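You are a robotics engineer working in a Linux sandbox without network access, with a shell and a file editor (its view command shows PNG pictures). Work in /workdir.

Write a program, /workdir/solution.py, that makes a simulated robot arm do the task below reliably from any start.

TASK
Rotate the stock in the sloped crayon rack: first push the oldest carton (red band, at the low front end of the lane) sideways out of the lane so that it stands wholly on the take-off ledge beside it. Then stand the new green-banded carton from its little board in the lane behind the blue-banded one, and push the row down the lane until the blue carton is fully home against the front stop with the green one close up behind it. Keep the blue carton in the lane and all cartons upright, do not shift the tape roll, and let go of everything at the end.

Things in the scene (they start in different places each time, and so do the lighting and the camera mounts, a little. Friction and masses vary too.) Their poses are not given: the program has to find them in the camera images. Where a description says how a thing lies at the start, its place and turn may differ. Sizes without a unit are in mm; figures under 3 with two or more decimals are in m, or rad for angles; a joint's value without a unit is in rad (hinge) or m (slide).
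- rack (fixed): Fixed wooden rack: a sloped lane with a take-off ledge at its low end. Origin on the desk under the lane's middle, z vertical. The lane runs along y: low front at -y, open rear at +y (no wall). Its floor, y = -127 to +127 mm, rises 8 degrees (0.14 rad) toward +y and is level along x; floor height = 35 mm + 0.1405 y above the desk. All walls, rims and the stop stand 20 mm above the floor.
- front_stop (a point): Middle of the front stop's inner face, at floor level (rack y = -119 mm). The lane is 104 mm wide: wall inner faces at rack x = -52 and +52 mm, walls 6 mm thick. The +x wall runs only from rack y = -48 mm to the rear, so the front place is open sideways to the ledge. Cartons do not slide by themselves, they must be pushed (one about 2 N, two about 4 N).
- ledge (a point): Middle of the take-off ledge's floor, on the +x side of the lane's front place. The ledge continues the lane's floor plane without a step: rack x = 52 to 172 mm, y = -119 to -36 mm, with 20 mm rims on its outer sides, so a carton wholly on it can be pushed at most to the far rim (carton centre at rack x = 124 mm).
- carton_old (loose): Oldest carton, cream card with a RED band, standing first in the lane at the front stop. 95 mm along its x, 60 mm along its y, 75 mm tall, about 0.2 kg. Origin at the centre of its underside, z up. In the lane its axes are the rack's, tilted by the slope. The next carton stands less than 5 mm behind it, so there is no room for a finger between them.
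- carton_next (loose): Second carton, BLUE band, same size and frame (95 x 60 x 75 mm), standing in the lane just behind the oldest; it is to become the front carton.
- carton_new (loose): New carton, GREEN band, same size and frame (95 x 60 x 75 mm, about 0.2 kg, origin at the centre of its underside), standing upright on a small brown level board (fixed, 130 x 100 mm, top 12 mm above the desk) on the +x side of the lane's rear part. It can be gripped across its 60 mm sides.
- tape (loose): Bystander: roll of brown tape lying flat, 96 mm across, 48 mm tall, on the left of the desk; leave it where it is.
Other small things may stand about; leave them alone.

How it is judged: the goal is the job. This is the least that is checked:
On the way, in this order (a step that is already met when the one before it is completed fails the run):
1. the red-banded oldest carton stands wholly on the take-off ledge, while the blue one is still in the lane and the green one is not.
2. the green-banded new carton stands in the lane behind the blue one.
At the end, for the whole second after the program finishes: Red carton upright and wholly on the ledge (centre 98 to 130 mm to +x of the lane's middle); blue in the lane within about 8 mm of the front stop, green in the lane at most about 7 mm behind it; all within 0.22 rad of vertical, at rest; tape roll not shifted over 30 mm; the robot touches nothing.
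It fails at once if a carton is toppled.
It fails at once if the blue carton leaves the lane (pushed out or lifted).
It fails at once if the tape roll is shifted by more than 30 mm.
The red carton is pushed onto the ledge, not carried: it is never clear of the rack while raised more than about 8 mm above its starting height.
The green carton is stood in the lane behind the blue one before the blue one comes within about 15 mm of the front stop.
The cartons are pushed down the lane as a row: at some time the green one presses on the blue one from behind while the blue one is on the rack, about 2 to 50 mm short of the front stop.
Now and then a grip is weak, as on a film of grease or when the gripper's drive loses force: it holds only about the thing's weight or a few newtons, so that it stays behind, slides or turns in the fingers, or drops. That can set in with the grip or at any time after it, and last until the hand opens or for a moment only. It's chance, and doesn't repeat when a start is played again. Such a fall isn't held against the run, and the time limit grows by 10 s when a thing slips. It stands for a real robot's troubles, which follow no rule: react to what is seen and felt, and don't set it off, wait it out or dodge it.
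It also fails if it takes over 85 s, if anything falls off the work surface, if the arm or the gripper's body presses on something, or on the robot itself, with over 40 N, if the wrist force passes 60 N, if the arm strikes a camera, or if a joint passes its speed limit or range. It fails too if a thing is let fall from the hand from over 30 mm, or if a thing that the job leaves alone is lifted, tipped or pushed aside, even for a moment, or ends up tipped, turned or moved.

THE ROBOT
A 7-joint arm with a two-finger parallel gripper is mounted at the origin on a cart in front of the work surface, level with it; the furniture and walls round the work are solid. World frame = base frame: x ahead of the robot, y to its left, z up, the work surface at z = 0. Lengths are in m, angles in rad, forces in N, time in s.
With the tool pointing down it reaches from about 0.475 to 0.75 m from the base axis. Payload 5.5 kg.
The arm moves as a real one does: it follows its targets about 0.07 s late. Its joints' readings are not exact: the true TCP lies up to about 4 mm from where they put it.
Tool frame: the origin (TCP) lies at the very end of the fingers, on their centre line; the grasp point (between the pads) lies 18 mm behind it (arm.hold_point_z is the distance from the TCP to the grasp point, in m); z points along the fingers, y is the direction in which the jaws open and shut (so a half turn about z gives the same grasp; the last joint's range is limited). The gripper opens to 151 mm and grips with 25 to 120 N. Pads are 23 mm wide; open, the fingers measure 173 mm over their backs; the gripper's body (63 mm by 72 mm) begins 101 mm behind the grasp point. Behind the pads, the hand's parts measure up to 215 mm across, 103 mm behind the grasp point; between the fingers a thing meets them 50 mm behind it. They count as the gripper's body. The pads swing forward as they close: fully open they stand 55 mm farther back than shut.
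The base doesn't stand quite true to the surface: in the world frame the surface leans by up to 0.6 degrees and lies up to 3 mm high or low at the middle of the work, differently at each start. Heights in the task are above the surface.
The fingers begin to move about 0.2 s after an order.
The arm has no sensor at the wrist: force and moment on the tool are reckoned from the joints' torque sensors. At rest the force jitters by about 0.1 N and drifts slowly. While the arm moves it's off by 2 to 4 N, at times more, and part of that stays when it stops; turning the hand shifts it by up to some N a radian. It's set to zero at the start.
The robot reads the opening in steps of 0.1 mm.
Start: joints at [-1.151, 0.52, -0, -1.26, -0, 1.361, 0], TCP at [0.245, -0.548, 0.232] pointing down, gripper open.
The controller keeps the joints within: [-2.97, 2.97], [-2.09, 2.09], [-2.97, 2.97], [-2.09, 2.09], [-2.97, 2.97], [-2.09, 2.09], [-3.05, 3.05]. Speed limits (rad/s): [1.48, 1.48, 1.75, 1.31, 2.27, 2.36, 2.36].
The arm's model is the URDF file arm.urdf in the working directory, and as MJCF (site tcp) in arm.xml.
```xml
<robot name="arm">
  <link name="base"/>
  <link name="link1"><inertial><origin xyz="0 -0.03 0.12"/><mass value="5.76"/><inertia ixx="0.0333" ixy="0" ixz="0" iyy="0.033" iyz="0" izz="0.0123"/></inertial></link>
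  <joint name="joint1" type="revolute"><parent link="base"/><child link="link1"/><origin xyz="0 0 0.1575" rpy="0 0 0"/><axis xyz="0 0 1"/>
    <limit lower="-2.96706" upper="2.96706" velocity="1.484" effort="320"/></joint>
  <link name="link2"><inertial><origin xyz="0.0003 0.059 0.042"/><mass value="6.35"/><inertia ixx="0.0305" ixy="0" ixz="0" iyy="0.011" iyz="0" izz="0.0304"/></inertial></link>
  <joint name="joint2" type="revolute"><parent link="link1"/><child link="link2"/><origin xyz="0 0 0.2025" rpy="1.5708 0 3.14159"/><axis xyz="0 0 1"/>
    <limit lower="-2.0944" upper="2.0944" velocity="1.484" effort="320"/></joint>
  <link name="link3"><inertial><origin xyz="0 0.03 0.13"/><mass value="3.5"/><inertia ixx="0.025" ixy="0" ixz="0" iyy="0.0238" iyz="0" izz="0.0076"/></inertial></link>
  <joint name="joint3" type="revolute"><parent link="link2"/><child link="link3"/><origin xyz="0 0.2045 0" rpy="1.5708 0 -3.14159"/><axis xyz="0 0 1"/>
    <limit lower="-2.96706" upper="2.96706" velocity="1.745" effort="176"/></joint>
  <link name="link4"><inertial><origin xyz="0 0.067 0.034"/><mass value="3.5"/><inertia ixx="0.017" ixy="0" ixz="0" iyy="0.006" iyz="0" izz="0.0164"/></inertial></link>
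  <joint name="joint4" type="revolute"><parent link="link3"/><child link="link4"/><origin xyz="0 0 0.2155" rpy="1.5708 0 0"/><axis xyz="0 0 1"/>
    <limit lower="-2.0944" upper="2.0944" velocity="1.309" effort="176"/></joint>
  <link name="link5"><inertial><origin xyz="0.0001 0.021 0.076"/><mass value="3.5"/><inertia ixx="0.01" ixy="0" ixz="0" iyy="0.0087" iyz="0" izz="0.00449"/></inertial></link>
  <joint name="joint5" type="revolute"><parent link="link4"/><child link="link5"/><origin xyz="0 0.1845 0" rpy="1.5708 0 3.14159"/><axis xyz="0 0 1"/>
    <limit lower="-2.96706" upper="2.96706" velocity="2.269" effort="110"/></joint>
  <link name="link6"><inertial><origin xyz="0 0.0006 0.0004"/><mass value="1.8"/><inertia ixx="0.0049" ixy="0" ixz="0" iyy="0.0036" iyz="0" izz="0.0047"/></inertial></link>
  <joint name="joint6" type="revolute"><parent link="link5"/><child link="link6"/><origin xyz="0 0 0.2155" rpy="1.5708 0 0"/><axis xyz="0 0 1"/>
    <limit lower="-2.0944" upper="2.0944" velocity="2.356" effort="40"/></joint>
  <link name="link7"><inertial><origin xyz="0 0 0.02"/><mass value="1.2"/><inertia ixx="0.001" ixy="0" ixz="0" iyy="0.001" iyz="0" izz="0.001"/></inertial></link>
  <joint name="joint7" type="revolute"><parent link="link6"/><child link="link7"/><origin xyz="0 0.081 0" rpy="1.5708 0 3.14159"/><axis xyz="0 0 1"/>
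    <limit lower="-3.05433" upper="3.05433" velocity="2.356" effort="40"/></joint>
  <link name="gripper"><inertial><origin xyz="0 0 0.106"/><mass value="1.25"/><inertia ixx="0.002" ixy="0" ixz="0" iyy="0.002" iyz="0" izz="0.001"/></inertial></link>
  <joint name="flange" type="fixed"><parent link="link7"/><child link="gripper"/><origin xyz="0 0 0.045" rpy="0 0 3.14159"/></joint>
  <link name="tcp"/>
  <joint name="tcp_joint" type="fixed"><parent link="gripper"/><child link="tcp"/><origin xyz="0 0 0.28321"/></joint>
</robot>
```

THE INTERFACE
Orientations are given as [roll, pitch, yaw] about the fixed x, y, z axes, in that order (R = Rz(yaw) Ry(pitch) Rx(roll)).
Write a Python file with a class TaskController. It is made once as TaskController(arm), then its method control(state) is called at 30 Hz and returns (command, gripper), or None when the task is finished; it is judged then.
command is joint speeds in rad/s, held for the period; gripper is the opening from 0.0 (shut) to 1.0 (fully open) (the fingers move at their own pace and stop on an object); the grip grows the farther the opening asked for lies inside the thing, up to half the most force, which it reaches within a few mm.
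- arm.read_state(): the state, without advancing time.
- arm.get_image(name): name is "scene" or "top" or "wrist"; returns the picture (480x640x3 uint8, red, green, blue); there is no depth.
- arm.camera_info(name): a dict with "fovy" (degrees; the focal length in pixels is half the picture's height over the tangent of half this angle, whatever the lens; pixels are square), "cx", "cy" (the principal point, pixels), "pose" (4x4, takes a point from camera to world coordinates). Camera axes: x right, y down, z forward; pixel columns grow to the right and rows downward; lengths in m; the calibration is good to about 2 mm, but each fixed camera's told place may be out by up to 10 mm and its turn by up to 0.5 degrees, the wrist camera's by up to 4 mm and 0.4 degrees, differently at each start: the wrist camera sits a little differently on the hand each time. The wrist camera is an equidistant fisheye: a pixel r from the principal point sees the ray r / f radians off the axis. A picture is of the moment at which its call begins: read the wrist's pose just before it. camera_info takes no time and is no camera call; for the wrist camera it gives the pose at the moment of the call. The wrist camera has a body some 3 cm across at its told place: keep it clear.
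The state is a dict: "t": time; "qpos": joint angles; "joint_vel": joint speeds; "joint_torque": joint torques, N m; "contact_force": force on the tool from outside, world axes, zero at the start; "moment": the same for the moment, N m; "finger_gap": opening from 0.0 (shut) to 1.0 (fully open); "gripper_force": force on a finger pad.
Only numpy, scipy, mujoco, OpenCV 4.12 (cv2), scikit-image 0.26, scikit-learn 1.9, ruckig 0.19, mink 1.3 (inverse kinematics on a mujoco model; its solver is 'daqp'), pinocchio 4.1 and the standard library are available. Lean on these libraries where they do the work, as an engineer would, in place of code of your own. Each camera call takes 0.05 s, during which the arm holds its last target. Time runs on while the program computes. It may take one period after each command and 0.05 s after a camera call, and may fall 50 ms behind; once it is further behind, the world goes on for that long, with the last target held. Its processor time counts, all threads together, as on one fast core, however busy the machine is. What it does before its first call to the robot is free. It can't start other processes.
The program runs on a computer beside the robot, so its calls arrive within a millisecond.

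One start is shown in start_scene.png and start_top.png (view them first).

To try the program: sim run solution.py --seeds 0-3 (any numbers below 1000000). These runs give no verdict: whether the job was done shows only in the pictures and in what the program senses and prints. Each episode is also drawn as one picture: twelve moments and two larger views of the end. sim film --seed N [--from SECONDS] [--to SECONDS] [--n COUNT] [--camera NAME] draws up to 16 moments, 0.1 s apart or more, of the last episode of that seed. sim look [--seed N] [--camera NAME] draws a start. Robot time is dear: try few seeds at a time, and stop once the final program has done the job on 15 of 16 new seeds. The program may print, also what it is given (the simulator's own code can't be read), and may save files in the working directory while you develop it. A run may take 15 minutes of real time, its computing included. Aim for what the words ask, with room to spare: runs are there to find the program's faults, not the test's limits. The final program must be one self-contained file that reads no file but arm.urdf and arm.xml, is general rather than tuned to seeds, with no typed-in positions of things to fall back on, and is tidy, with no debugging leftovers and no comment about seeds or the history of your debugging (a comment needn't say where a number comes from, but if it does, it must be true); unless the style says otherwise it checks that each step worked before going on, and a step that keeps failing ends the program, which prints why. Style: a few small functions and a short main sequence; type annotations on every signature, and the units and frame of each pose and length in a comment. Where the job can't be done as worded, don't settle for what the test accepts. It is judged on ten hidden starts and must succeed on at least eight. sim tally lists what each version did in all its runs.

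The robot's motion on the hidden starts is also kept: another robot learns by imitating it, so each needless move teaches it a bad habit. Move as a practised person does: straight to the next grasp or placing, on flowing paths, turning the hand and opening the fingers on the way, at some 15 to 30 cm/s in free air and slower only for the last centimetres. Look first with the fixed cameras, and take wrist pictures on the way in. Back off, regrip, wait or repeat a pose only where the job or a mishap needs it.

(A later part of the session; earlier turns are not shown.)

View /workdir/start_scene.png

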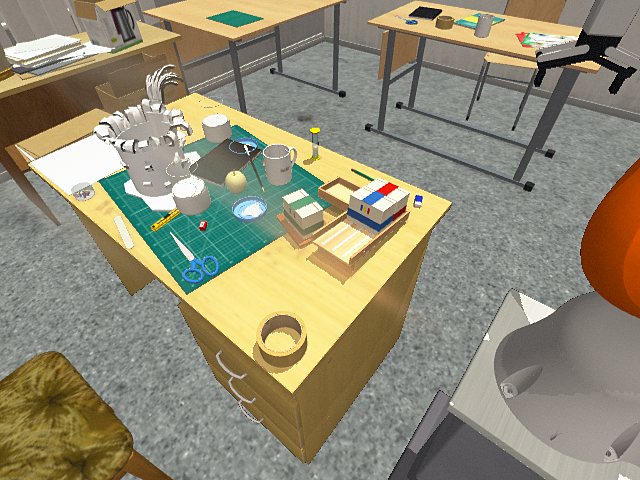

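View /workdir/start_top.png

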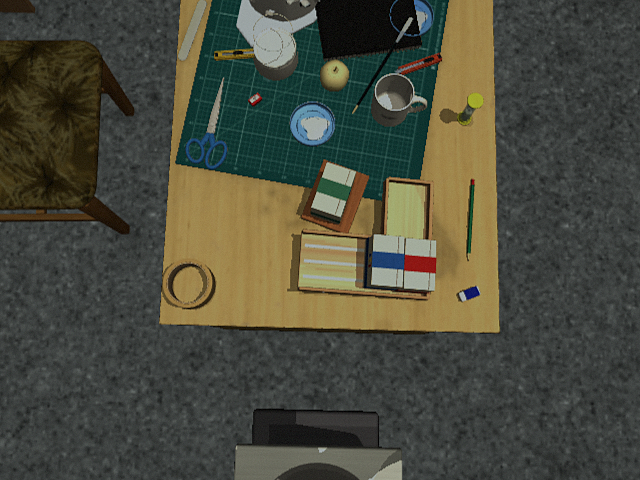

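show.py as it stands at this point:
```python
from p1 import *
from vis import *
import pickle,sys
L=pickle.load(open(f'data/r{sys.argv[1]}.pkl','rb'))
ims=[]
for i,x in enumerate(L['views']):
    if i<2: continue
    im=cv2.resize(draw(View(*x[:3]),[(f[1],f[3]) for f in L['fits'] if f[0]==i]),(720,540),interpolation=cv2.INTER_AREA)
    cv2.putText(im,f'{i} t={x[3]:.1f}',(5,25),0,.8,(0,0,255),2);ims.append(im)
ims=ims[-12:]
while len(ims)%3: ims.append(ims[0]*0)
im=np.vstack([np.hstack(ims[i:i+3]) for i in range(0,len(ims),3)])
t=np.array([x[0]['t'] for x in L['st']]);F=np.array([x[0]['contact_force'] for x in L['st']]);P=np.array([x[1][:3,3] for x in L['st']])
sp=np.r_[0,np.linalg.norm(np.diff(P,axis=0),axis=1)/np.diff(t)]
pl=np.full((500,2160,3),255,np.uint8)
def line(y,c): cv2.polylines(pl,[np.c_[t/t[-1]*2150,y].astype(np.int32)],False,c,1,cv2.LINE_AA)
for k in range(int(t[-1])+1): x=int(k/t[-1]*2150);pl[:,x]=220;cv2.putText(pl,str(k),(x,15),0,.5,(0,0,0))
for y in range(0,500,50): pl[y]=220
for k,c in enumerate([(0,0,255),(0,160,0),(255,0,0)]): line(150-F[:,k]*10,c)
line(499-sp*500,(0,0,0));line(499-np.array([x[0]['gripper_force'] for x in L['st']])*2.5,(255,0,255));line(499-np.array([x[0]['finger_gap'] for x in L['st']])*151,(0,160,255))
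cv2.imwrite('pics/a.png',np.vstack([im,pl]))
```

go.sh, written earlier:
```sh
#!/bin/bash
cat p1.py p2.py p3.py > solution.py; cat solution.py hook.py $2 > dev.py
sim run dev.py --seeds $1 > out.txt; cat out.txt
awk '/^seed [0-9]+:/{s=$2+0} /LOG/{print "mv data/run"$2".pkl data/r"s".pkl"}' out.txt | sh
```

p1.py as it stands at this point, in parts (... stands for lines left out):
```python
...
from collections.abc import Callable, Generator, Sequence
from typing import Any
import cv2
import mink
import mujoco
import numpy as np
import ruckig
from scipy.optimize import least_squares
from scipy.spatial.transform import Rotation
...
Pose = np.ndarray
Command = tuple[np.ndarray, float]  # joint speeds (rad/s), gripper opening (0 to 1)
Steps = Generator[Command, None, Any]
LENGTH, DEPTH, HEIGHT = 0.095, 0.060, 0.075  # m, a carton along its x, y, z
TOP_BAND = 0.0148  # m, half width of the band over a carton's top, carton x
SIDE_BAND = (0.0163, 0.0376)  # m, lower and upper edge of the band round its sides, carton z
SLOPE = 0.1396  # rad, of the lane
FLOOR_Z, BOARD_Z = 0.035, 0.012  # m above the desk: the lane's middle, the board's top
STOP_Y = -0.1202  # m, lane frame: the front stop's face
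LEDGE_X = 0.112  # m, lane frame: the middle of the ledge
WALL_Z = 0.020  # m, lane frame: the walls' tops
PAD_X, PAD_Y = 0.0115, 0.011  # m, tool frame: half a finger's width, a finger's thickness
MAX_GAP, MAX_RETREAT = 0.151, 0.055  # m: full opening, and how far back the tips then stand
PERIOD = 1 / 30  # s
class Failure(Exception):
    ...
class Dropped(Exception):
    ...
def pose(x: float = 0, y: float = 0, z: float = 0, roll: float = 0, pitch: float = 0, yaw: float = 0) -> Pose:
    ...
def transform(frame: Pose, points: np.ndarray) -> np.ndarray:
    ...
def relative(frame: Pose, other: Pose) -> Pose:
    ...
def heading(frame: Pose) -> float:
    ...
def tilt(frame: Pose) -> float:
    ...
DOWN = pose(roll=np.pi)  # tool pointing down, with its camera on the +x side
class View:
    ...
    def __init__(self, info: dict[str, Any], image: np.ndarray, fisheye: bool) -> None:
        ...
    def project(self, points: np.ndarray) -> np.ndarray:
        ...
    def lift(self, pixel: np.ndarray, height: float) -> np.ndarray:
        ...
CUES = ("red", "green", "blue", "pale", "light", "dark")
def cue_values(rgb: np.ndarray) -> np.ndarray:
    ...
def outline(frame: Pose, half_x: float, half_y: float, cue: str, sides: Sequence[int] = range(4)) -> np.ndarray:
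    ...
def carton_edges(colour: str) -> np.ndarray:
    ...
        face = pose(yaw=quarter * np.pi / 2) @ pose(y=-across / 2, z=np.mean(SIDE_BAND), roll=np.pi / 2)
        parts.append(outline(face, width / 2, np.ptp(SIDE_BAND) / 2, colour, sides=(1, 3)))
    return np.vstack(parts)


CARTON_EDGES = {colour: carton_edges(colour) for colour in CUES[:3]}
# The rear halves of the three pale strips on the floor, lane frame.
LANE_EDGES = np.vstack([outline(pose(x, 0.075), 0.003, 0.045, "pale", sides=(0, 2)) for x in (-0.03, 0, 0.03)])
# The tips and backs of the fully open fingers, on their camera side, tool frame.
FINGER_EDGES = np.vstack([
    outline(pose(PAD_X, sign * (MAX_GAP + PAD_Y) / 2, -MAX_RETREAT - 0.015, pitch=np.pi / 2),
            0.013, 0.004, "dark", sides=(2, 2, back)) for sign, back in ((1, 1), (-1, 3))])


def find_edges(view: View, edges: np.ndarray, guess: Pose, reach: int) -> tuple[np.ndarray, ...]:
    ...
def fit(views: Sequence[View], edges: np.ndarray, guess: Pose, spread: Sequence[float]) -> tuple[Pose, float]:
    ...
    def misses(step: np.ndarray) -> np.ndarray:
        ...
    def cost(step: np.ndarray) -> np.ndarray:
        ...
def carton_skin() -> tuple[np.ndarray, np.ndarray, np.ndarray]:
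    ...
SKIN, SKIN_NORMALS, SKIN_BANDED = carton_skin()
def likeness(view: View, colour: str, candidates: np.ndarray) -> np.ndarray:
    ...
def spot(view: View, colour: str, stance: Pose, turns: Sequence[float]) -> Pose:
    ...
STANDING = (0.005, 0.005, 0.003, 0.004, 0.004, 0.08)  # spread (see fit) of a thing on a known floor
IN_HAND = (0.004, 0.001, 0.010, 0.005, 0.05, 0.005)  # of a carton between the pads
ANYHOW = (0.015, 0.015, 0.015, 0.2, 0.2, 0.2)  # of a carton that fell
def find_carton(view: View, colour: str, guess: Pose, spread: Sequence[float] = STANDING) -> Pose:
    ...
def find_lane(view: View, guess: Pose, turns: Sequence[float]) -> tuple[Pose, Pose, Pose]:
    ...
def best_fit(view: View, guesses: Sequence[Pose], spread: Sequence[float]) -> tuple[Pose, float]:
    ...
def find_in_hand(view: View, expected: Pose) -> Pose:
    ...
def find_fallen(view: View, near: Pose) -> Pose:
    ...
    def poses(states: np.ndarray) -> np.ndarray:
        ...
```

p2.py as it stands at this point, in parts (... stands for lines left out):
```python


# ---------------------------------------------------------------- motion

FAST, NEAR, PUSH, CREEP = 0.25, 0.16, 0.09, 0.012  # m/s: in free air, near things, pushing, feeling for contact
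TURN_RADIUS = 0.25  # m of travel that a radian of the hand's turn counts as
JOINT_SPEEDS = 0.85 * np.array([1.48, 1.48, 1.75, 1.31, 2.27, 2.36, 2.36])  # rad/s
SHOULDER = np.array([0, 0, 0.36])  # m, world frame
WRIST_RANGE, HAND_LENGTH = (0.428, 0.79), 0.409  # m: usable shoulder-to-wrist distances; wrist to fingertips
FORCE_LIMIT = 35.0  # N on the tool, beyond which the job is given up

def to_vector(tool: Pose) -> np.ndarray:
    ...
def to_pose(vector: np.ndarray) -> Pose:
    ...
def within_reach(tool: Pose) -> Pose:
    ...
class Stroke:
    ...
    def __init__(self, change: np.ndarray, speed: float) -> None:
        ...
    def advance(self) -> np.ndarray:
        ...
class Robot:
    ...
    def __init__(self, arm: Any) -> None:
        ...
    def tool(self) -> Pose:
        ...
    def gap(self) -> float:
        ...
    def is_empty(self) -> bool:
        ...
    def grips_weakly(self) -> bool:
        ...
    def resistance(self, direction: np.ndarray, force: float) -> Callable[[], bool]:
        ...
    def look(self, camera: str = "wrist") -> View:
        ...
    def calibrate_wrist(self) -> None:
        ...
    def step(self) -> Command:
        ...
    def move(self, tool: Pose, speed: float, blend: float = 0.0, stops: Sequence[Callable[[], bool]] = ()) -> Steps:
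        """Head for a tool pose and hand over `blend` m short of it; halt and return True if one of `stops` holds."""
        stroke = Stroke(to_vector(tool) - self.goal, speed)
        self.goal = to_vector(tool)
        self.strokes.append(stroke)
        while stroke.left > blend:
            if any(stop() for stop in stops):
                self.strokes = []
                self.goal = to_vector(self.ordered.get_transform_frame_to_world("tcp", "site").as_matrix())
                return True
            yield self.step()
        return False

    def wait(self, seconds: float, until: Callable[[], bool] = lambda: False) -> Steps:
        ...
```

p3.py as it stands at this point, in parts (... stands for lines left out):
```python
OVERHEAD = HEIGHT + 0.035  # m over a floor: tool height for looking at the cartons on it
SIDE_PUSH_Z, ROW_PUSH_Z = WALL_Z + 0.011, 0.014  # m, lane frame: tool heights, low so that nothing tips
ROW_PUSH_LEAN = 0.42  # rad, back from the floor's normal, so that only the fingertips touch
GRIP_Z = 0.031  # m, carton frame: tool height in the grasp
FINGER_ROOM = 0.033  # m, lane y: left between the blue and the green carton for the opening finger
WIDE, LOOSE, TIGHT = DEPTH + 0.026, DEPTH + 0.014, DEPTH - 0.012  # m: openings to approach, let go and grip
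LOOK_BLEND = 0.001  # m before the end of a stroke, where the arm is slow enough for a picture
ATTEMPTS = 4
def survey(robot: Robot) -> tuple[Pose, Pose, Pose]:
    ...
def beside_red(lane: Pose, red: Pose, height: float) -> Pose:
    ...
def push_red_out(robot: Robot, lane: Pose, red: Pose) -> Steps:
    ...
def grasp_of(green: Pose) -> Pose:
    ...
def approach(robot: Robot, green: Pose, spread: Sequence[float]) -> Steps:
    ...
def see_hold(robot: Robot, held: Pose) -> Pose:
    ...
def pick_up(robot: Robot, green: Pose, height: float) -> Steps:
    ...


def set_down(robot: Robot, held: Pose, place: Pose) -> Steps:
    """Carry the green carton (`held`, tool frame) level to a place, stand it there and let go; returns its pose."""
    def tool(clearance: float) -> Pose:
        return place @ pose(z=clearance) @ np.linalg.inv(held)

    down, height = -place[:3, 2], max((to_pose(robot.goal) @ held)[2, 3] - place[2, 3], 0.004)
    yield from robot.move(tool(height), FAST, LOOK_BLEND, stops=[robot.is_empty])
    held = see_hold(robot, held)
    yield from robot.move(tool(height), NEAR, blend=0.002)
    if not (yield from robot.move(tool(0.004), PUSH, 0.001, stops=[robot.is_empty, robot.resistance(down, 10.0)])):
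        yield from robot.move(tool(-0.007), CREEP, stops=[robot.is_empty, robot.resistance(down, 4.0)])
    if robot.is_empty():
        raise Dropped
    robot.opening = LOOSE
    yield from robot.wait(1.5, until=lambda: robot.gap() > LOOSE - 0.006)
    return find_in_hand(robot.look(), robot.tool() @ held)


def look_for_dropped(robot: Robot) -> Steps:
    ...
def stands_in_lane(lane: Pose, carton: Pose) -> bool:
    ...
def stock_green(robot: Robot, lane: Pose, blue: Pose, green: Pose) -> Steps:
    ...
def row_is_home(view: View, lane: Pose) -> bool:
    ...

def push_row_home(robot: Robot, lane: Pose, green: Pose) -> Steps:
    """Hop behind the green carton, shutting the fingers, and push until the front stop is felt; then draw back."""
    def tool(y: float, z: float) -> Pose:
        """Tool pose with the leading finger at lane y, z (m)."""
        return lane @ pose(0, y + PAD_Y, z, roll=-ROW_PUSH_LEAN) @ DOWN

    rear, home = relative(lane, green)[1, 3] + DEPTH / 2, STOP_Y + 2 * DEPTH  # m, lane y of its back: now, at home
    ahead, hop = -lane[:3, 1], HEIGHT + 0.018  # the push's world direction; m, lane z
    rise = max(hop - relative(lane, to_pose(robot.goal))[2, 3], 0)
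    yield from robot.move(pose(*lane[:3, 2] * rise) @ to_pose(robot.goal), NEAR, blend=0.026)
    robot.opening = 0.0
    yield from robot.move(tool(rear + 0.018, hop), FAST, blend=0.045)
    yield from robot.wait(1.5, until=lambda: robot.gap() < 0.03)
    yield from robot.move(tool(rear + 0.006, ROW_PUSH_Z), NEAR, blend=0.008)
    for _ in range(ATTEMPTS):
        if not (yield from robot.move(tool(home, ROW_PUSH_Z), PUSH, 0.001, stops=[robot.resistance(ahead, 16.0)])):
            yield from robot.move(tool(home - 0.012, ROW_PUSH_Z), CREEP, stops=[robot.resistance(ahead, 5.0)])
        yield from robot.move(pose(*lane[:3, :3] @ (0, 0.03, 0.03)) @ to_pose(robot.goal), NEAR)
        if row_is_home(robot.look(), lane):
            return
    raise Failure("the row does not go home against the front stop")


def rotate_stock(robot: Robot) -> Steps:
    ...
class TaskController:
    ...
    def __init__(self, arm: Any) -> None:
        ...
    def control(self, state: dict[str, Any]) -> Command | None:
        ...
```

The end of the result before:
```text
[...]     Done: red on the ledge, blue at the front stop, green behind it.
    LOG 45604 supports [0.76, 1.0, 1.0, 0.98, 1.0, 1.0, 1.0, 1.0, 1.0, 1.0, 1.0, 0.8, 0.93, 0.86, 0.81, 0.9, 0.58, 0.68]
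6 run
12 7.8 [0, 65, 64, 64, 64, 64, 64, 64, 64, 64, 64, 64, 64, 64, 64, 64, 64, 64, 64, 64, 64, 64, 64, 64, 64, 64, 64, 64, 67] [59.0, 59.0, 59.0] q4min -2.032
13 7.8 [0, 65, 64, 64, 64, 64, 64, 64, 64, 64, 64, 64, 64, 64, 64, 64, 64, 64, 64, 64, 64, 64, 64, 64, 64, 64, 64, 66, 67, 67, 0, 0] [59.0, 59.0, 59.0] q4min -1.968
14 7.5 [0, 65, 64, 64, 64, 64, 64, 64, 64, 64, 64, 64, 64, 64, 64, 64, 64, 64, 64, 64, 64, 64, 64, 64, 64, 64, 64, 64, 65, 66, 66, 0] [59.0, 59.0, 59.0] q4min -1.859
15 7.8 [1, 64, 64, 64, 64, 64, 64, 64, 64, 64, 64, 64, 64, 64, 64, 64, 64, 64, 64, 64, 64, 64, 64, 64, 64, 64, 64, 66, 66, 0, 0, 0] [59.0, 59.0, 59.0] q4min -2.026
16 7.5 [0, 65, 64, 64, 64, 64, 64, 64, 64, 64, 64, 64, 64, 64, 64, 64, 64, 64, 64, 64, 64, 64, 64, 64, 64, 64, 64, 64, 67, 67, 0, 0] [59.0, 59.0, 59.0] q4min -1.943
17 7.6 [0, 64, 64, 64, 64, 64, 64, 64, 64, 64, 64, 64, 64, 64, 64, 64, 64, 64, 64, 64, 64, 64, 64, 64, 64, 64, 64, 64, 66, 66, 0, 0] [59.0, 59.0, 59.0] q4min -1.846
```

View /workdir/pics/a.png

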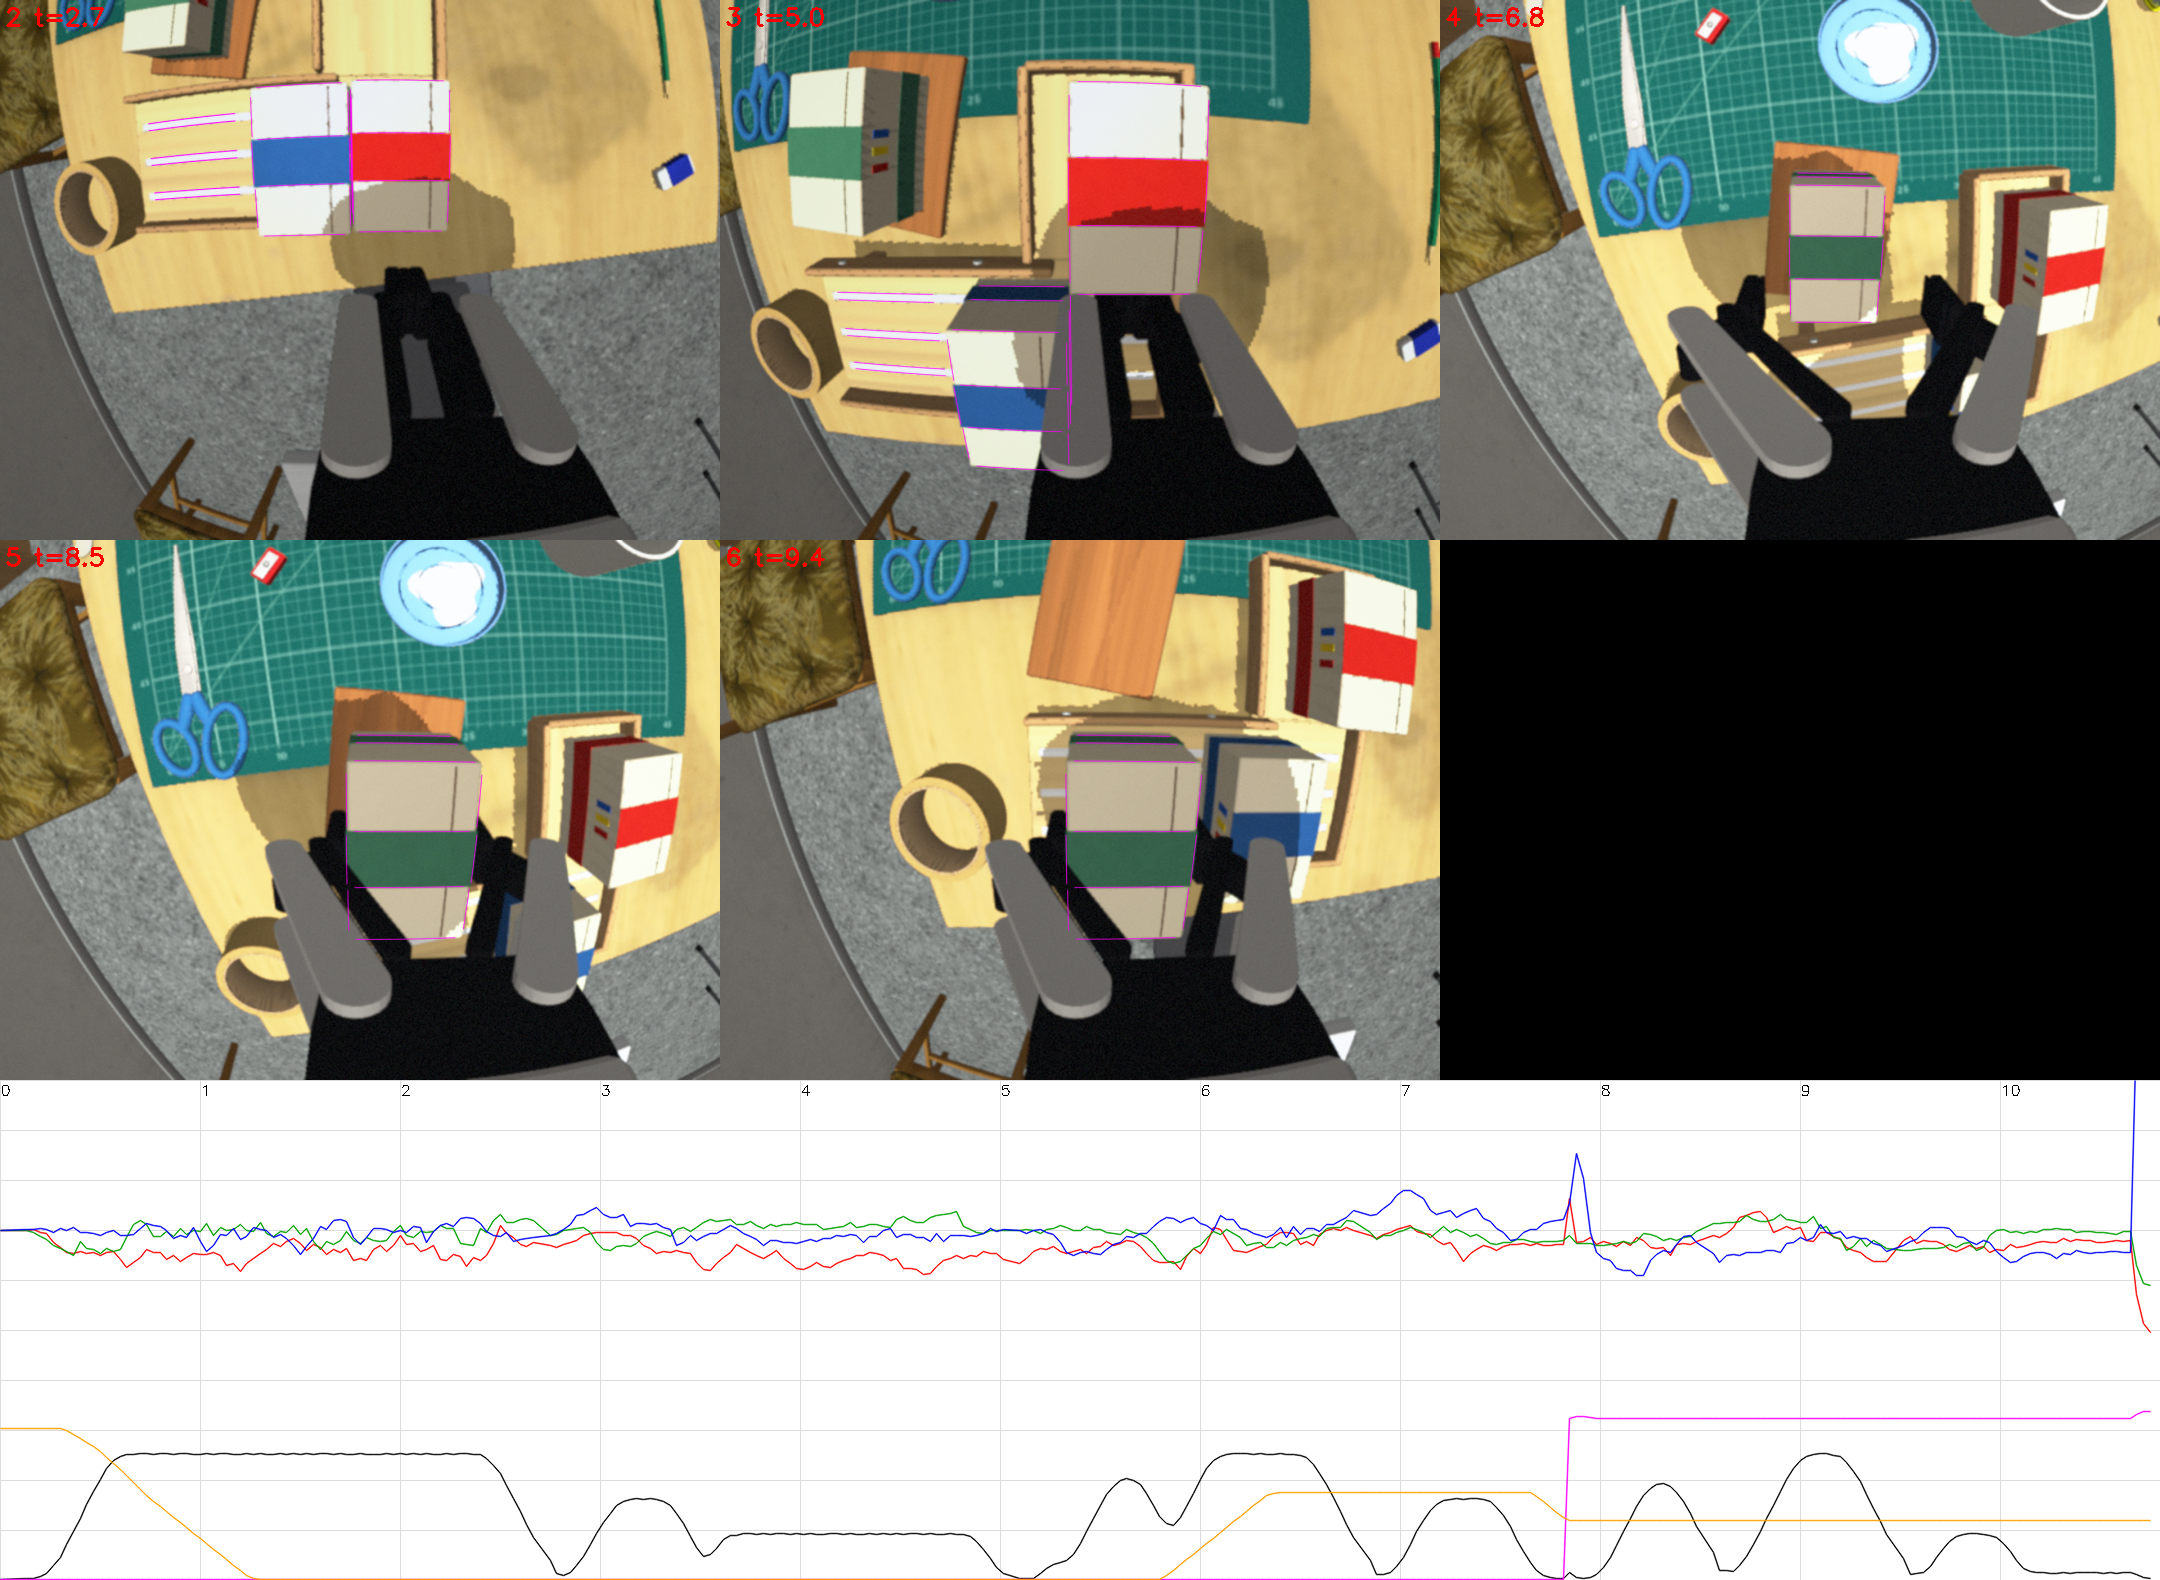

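```bash
cd /workdir; python3 - <<'E'
def edit(f,*pairs):
    s=open(f).read()
    for a,b in pairs:
        assert a in s,a
        s=s.replace(a,b)
    open(f,'w').write(s)
edit('p1.py',('LANE_EDGES = np.vstack([outline(pose(x, 0.075), 0.003, 0.045, "pale", sides=(0, 2)) for','LANE_EDGES = np.vstack([outline(pose(x, 0.075, 0.001), 0.003, 0.045, "pale", sides=(0, 2)) for'))
edit('p2.py',('0.09, 0.012','0.09, 0.008'),('''                self.strokes = []
                self.goal = to_vector(self.ordered.get_transform_frame_to_world("tcp", "site").as_matrix())
''','''                self.strokes, self.goal = [], to_vector(self.tool())  # the lagging arm must not press on
'''))
edit('p3.py',('tool(0.004), PUSH','tool(0.003), PUSH'),('place[2, 3], 0.004)','place[2, 3], 0.003)'),('''    rear, home = relative(lane, green)[1, 3] + DEPTH / 2, STOP_Y + 2 * DEPTH  # m, lane y of its back: now, at home
''','''    rear = relative(lane, green)[1, 3] + DEPTH / 2  # m, lane y of the green carton's back
    home = STOP_Y + 2 * DEPTH  # m, the same when the row is home
'''),('y + PAD_Y, z, roll','y + PAD_Y * np.cos(ROW_PUSH_LEAN) - 0.002, z, roll'),('"""Tool pose with the leading finger at lane y, z (m)."""','"""Tool pose with the leading fingertip, which gives a little, at lane y, z (m)."""'),('rear + 0.018','rear + 0.020'),('rear + 0.006','rear + 0.009'))
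E
./go.sh 12 | grep -v drawn
cat > inj.py <<'E'
import sys
open('inject.py','w').write(f'''
_c2=TaskController.control;_I={{}}
def _c3(self,st):
    r=_c2(self,st)
    if st['gripper_force']>30: _I.setdefault('t',st['t'])
    if r and 't' in _I and {sys.argv[1]}<=st['t']-_I['t']<{sys.argv[1]}+{sys.argv[2]}: r=(r[0],max(r[1],{sys.argv[3]}/151))
    return r
TaskController.control=_c3
''')
E
python3 inj.py 0 0.3 61; ./go.sh 18 inject.py;python3 inj.py 0.3 0.09 60.5; ./go.sh 19 inject.py; python3 inj.py 1.25 0.3 62; ./go.sh 20 inject.py;  python3 inj.py 1.7 0.3 61; ./go.sh 21 inject.py
```

```text
seed 12: ran (16.38 s)
  peaks (forces smoothed over 0.04 s; joint_speed as a share of its limit): {'wrist_N': 12.61, 'joint_speed': 0.77}
  printed:
      inhand [ 1.8 -0.   1.5 -0.  -0.5 -0. ]
      inhand [ 1.8  0.1  1.2 -0.  -0.6 -0.1]
      inhand [ 1.6 -0.1  1.2  0.1 -0.5 -0.2]
      inlane True [ 1.6 63.5 -0.6  0.1 -0.5 -0.2]
      inlane True [ -1.3 -93.3  -0.   -0.   -0.   -0.3]
      inlane True [  2.  -32.4  -0.1   0.    0.   -0.1]
    Done: red on the ledge, blue at the front stop, green behind it.
    LOG 26561 supports [1.0, 0.95, 1.0, 0.93, 1.0, 1.0, 1.0, 1.0, 1.0, 1.0, 1.0, 0.8, 1.0, 0.77, 0.83, 0.83, 0.61, 0.73]
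1 run
seed 18: ran (9.5 s)
  peaks (forces smoothed over 0.04 s; joint_speed as a share of its limit): {'wrist_N': 60.36, 'joint_speed': 0.5}
  printed:
      inhand [ 0.6 -0.4 -0.7  0.  -0.4  0. ]
    The grip is weak: setting the green carton down to grip it anew.
      inhand [ 0.2 -0.2 -8.8  0.1 -0.4 -0.1]
      inhand [ 0.3 -0.1 -0.8  0.  -0.3  0. ]
      inlane False [151.5  74.7 -32.8  -7.5   2.5  19.6]
    Stopped: the hand ran into something.
    LOG 34753 supports [1.0, 1.0, 1.0, 1.0, 1.0, 0.95, 1.0, 1.0, 1.0, 1.0, 1.0, 0.8, 0.9, 0.81, 0.75, 0.8]
seed 18 drawn, picture: /workdir/pics/film_29_18.png
1 run
seed 19: ran (11.47 s, 0.09 s of it while the program computed)
  peaks (forces smoothed over 0.04 s; joint_speed as a share of its limit): {'wrist_N': 36.39, 'joint_speed': 0.62}
  printed:
      inhand [ 0.8 -0.2  1.6  0.1 -0.5 -0.1]
    The grip is weak: setting the green carton down to grip it anew.
      inhand [-38.6   0.5  -9.7   0.   29.1   0.1]
    Stopped: the hand ran into something.
    LOG 84351 supports [1.0, 1.0, 1.0, 0.98, 1.0, 0.95, 1.0, 1.0, 0.98, 1.0, 1.0, 0.72, 0.98, 0.75, 0.45, 0.38, 0.57, 0.6, 0.52, 0.52, 0.48, 0.45]
seed 19 drawn, picture: /workdir/pics/film_30_19.png
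1 run
seed 20: ran (10.6 s, 0.08 s of it while the program computed)
  peaks (forces smoothed over 0.04 s; joint_speed as a share of its limit): {'wrist_N': 33.24, 'joint_speed': 0.64}
  printed:
      inhand [ 1.4 -0.1  0.4  0.  -0.3 -0.1]
      inhand [  3.2   0.1 -28.2  -0.1 -12.4  -0.7]
    Stopped: the hand ran into something.
    LOG 11712 supports [0.58, 0.9, 1.0, 1.0, 1.0, 0.95, 0.83, 0.91, 1.0, 0.95, 0.95, 0.74, 1.0, 0.79, 0.28, 0.31, 0.83, 0.83, 0.81, 0.81, 0.83, 0.83]
seed 20 drawn, picture: /workdir/pics/film_31_20.png
1 run
seed 21: ran (10.14 s)
  peaks (forces smoothed over 0.04 s; joint_speed as a share of its limit): {'wrist_N': 60.03, 'joint_speed': 0.8}
  printed:
      inhand [-0.6  0.  -1.   0.   0.5 -0.1]
      inhand [-0.9 -0.2 -1.  -0.   0.8  0. ]
    Stopped: the hand ran into something.
    LOG 38801 supports [1.0, 1.0, 1.0, 0.98, 1.0, 1.0, 1.0, 1.0, 0.98, 1.0, 1.0, 0.7, 0.93, 0.79, 0.76]
seed 21 drawn, picture: /workdir/pics/film_32_21.png
1 run
```

```bash
cd /workdir; cat > tr.py <<'E'
import pickle,sys,numpy as np
np.set_printoptions(precision=1,suppress=True)
s,a,b=sys.argv[1],float(sys.argv[2]),float(sys.argv[3])
print('seed',s)
for st,T,r in pickle.load(open(f'data/r{s}.pkl','rb'))['st']:
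    if a<=st['t']<=b: print(round(st['t'],2),T[:3,3]*1000,st['contact_force'],round(st['gripper_force'],1),round(st['finger_gap']*151,1),r and round(r[1]*151))
E
python3 tr.py 18 7.3 9; python3 tr.py 21 8.5 10; python3 tr.py 20 8.7 10; python3 tr.py 3 7.7 8.0; python3 show.py 19
```

View /workdir/pics/a.png

```text
seed 18
7.32 [664.4  24.2  56.5] [-0.6 -3.   0.1] 0.0 86.0 48
7.35 [664.4  24.2  52.6] [-0.4 -3.3  0.1] 0.0 86.0 48
7.38 [664.5  24.1  49.4] [-1.2 -3.5 -0.2] 0.0 86.0 48
7.42 [664.5  24.1  47.1] [-0.8 -3.5 -0.3] 0.0 86.0 48
7.45 [664.5  24.   45.6] [-0.8 -3.1 -0.3] 0.0 86.0 48
7.48 [664.5  24.   44.7] [-0.5 -3.2  0.1] 0.0 86.0 48
7.52 [664.6  24.   44.3] [-0.6 -3.3  0.2] 0.0 82.2 48
7.55 [664.7  24.   44.3] [-0.5 -3.3  0.5] 0.0 77.0 48
7.58 [664.7  24.   44.2] [-0.7 -3.2  0.5] 0.0 71.7 48
7.62 [664.7  24.   44.3] [-0.5 -3.1  0.6] 0.0 66.3 48
7.65 [664.8  24.   44.3] [-0.7 -3.1  0.8] 0.0 61.0 48
7.68 [665.   24.   44.7] [ 4.4 -3.1  2.7] 64.2 59.0 48
7.72 [665.   24.   44.6] [-0.8 -3.8  7.4] 65.1 59.0 48
7.75 [665.   24.   44.6] [-0.4 -3.7  5.3] 65.0 59.0 48
7.78 [665.   24.   44.7] [ 0.1 -3.5 -0.2] 64.5 59.0 48
7.82 [664.8  24.   44.9] [-1.  -3.4 -2.8] 64.3 59.0 48
7.85 [664.7  24.   45.6] [-0.6 -3.1 -3.2] 64.3 59.0 48
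7.88 [664.5  24.   47. ] [-0.5 -3.1 -3.8] 64.3 59.0 48
7.92 [664.7  24.   53.7] [-0.6 -3.  -1.3] 0.0 60.7 48
8.05 [665.1  24.   55.8] [-2.3 -2.6  6.3] 0.2 61.0 48
8.08 [665.3  24.1  53.9] [-0.1 -2.3  2.6] 0.3 61.0 48
8.12 [664.9  24.1  51.4] [-1.9 -2.7 -2.4] 0.0 61.0 48
8.15 [664.5  24.1  50.3] [-1.8 -2.1 -1.7] 0.0 61.0 48
8.18 [664.4  24.1  50.6] [-1.4 -1.9 -0.8] 0.1 61.0 48
8.22 [664.5  24.1  51.6] [-1.5 -1.8 -0.2] 0.1 61.0 48
8.25 [664.6  24.1  53.1] [-0.9 -2.   0.7] 0.0 61.0 48
8.28 [664.7  24.2  54.6] [-0.4 -2.  -2.4] 66.6 58.6 48
8.32 [664.8  24.3  55.9] [-0.2 -2.1 -0.4] 65.9 58.6 48
8.35 [664.9  24.3  56.9] [-0.2 -1.9 -0.1] 65.9 58.6 48
8.38 [665.   24.3  57.2] [-0.1 -2.  -0.5] 65.9 58.6 48
8.42 [665.   24.3  57. ] [ 0.  -1.9 -1.2] 65.9 58.6 48
8.45 [665.   24.3  56.6] [ 0.  -1.9 -1.6] 65.9 58.6 48
8.48 [664.9  24.3  56.2] [ 0.1 -1.9 -1.6] 65.7 58.6 48
8.52 [664.9  24.3  55.8] [-0.  -1.9 -1.3] 65.7 58.6 48
8.55 [664.8  24.3  55.5] [-0.1 -1.8 -0.4] 43.9 59.1 48
8.58 [664.8  24.3  55.2] [-0.1 -2.  -0.7] 35.4 59.3 48
8.62 [664.8  24.3  54.9] [-0.1 -1.9 -0.7] 32.3 59.3 48
8.65 [664.8  24.3  54.7] [-0.2 -1.8 -0.9] 31.7 59.3 48
8.68 [664.8  24.3  54.4] [-0.3 -1.6 -0.8] 31.4 59.4 48
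8.72 [664.8  24.3  54.1] [-0.1 -1.8 -0.7] 31.4 59.4 48
8.75 [664.8  24.3  53.9] [-0.1 -3.3  4. ] 30.1 59.4 74
8.78 [664.9  24.3  53.8] [-0.1 -2.9  4. ] 30.1 59.4 74
8.82 [664.8  24.2  53.8] [ 0.3 -2.4  0.6] 29.8 59.4 74
8.85 [664.8  24.2  53.8] [ 0.3 -2.1  0. ] 29.7 59.4 74
8.88 [664.8  24.3  53.8] [ 0.4 -2.3 -0. ] 29.7 59.4 74
8.92 [664.8  24.3  53.8] [ 0.3 -2.2 -0.2] 29.7 59.4 74
8.95 [664.8  24.3  53.8] [ 0.2 -2.3 -0. ] 29.7 59.4 74
8.98 [664.8  24.3  53.8] [ 0.2 -2.1  1.5] 0.0 63.2 74
seed 21
8.52 [681.4  37.1 107.9] [1.2 0.7 0. ] 63.7 59.0 48
8.6 [681.5  37.2 112.1] [ 0.9  0.  -1.2] 63.8 59.0 48
8.63 [681.3  37.2 112.7] [ 0.8  0.  -2.2] 63.8 59.0 48
8.67 [681.1  37.2 113.1] [ 1.4  0.2 -1.8] 63.8 59.0 48
8.7 [680.7  37.2 113.4] [ 2.2 -0.1 -1.7] 63.8 59.0 48
8.73 [679.8  37.2 113.5] [ 2.3  0.3 -2.1] 63.8 59.0 48
8.77 [678.3  37.3 113.5] [ 3.4  0.4 -1.6] 63.8 59.0 48
8.8 [676.   37.3 113.5] [ 3.4 -0.1 -1.8] 63.8 59.0 48
8.83 [672.8  37.4 113.4] [ 3.8 -0.3 -1.7] 63.7 59.0 48
8.87 [668.7  37.4 113.4] [ 3.9  1.  -2.1] 63.7 59.0 48
8.9 [663.8  37.5 113.4] [ 3.8  1.2 -2.1] 63.7 59.0 48
8.93 [658.   37.6 113.4] [ 4.1  1.4 -2.1] 63.7 59.0 48
8.97 [651.3  37.7 113.4] [ 3.3  1.6 -2.2] 63.7 59.0 48
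9.0 [643.9  37.7 113.4] [ 2.   2.5 -2.2] 63.7 59.0 48
9.03 [636.1  37.8 113.4] [ 1.4  2.5 -2.5] 63.7 59.0 48
9.07 [627.9  37.9 113.4] [ 1.2  2.4 -1.6] 63.7 59.0 48
9.1 [619.6  38.  113.3] [ 1.   1.5 -1.6] 63.7 59.0 48
9.13 [611.3  38.  113.3] [ 1.2  1.8 -1.7] 63.7 59.0 48
9.17 [603.   38.1 113.3] [ 2.1  1.2 -1.3] 63.7 59.0 48
9.2 [594.7  38.2 113.3] [ 2.3  2.  -2. ] 63.7 59.0 48
9.23 [586.3  38.3 113.3] [ 2.4  2.  -1.7] 63.7 59.0 48
9.27 [578.1  38.3 113.2] [ 1.6  1.  -1.8] 63.7 59.0 48
9.3 [570.2  38.4 113.2] [ 0.4  0.1 -2. ] 63.7 59.0 48
9.33 [562.7  38.5 113.2] [ 0.1  0.2 -2.3] 63.7 59.0 48
9.37 [555.9  38.5 113.2] [-0.5  1.  -0.8] 63.7 59.0 48
9.4 [549.9  38.5 113.1] [-0.   0.1 -0.4] 63.7 59.0 48
9.43 [544.7  38.6 113.1] [-1.   0.5 -0.8] 63.7 59.0 48
9.47 [540.4  38.6 113.1] [-1.3 -0.2 -0.4] 63.7 59.0 48
9.5 [537.1  38.6 113.1] [-1.1  0.5 -0.1] 63.7 59.0 48
9.53 [534.6  38.7 113.1] [-1.4  0.6 -0.6] 63.7 59.0 48
9.62 [532.   38.7 113.1] [ 0.6  0.9 -0.4] 63.7 59.0 48
9.65 [531.7  38.7 113. ] [ 0.6  1.1 -0.4] 63.7 59.0 48
9.68 [531.5  38.8 112.9] [0.5 1.3 0.1] 63.6 59.0 48
9.72 [531.4  38.9 112.5] [0.4 1.2 0.8] 63.6 59.0 48
9.75 [531.5  39.  111.7] [0.2 1.5 0.9] 63.6 59.0 48
9.78 [531.5  39.2 110.2] [-0.3  1.1  0.6] 63.6 59.0 48
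9.82 [531.6  39.5 108.2] [-0.9  1.4 -0.1] 63.6 59.0 48
9.85 [531.6  39.8 105.7] [-0.1  1.3  1.3] 0.0 60.7 48
9.88 [531.7  40.2 102.9] [ 0.1  1.2 -0.1] 0.5 61.0 48
9.92 [531.7  40.6 100. ] [ 2.1  3.  -4. ] 5.7 61.0 48
9.95 [531.8  40.9  97. ] [0.3 1.5 0.7] 0.1 61.0 48
9.98 [531.8  41.4  94.1] [1.  1.  1.2] 0.5 61.0 48
seed 20
8.7 [557.5   2.8 112.8] [-2.2 -1.1 -2.1] 63.9 59.0 48
8.73 [549.2   1.8 112.8] [-2.4 -1.  -2.2] 63.9 59.0 48
8.77 [541.    0.8 112.8] [-1.5 -1.7 -1.7] 63.9 59.0 48
8.8 [532.7  -0.2 112.7] [-1.7 -1.5 -2.1] 63.9 59.0 48
8.83 [524.6  -1.2 112.7] [-2.2 -1.  -1.2] 63.9 59.0 48
8.87 [516.7  -2.1 112.7] [-3.2 -3.2 -1.6] 63.9 59.0 48
8.9 [509.3  -3.1 112.6] [-4.1 -3.3 -2. ] 63.9 59.0 48
8.93 [502.6  -3.9 112.6] [-5.  -3.1 -2.1] 63.9 59.0 48
8.97 [496.7  -4.6 112.6] [-4.2 -3.9  0.9] 0.0 61.5 48
9.0 [491.7  -5.3 112.6] [-3.3 -5.7 -0.6] 0.5 62.0 48
9.03 [487.5  -5.9 112.6] [-4.2 -4.9  0.2] 0.0 62.0 48
9.07 [484.3  -6.3 112.6] [-5.5 -3.6 -0.4] 0.0 62.0 48
9.1 [481.9  -6.5 112.6] [-2.7 -3.1  0.8] 0.0 62.0 48
9.27 [479.1  -6.8 112.6] [-1.6 -2.   0.7] 0.0 58.2 48
9.3 [479.1  -6.9 112.6] [ -7.  -19.2  34.9] 18.2 53.3 None
seed 3
7.72 [643.6   4.6  45.1] [-1.2 -1.4 -4.8] 63.7 58.8 48
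7.75 [643.5   4.6  46.6] [-1.3 -1.3 -5.6] 63.7 58.8 48
7.78 [643.4   4.6  48.8] [-1.5 -1.1 -6.3] 63.7 58.8 48
7.82 [643.4   4.6  52. ] [-1.2 -1.  -6. ] 49.5 59.2 48
7.85 [643.4   4.6  56. ] [-1.1 -1.2 -5.7] 39.4 59.3 48
7.88 [643.4   4.6  60.8] [-0.8 -1.  -5.9] 36.4 59.4 48
7.92 [643.4   4.6  66.4] [-0.9 -1.6 -5.3] 35.7 59.4 48
7.95 [643.5   4.6  72.4] [-0.6 -0.9 -4.1] 35.5 59.4 48
7.98 [643.6   4.6  78.6] [-1.2 -0.5 -4.2] 35.4 59.4 48
```

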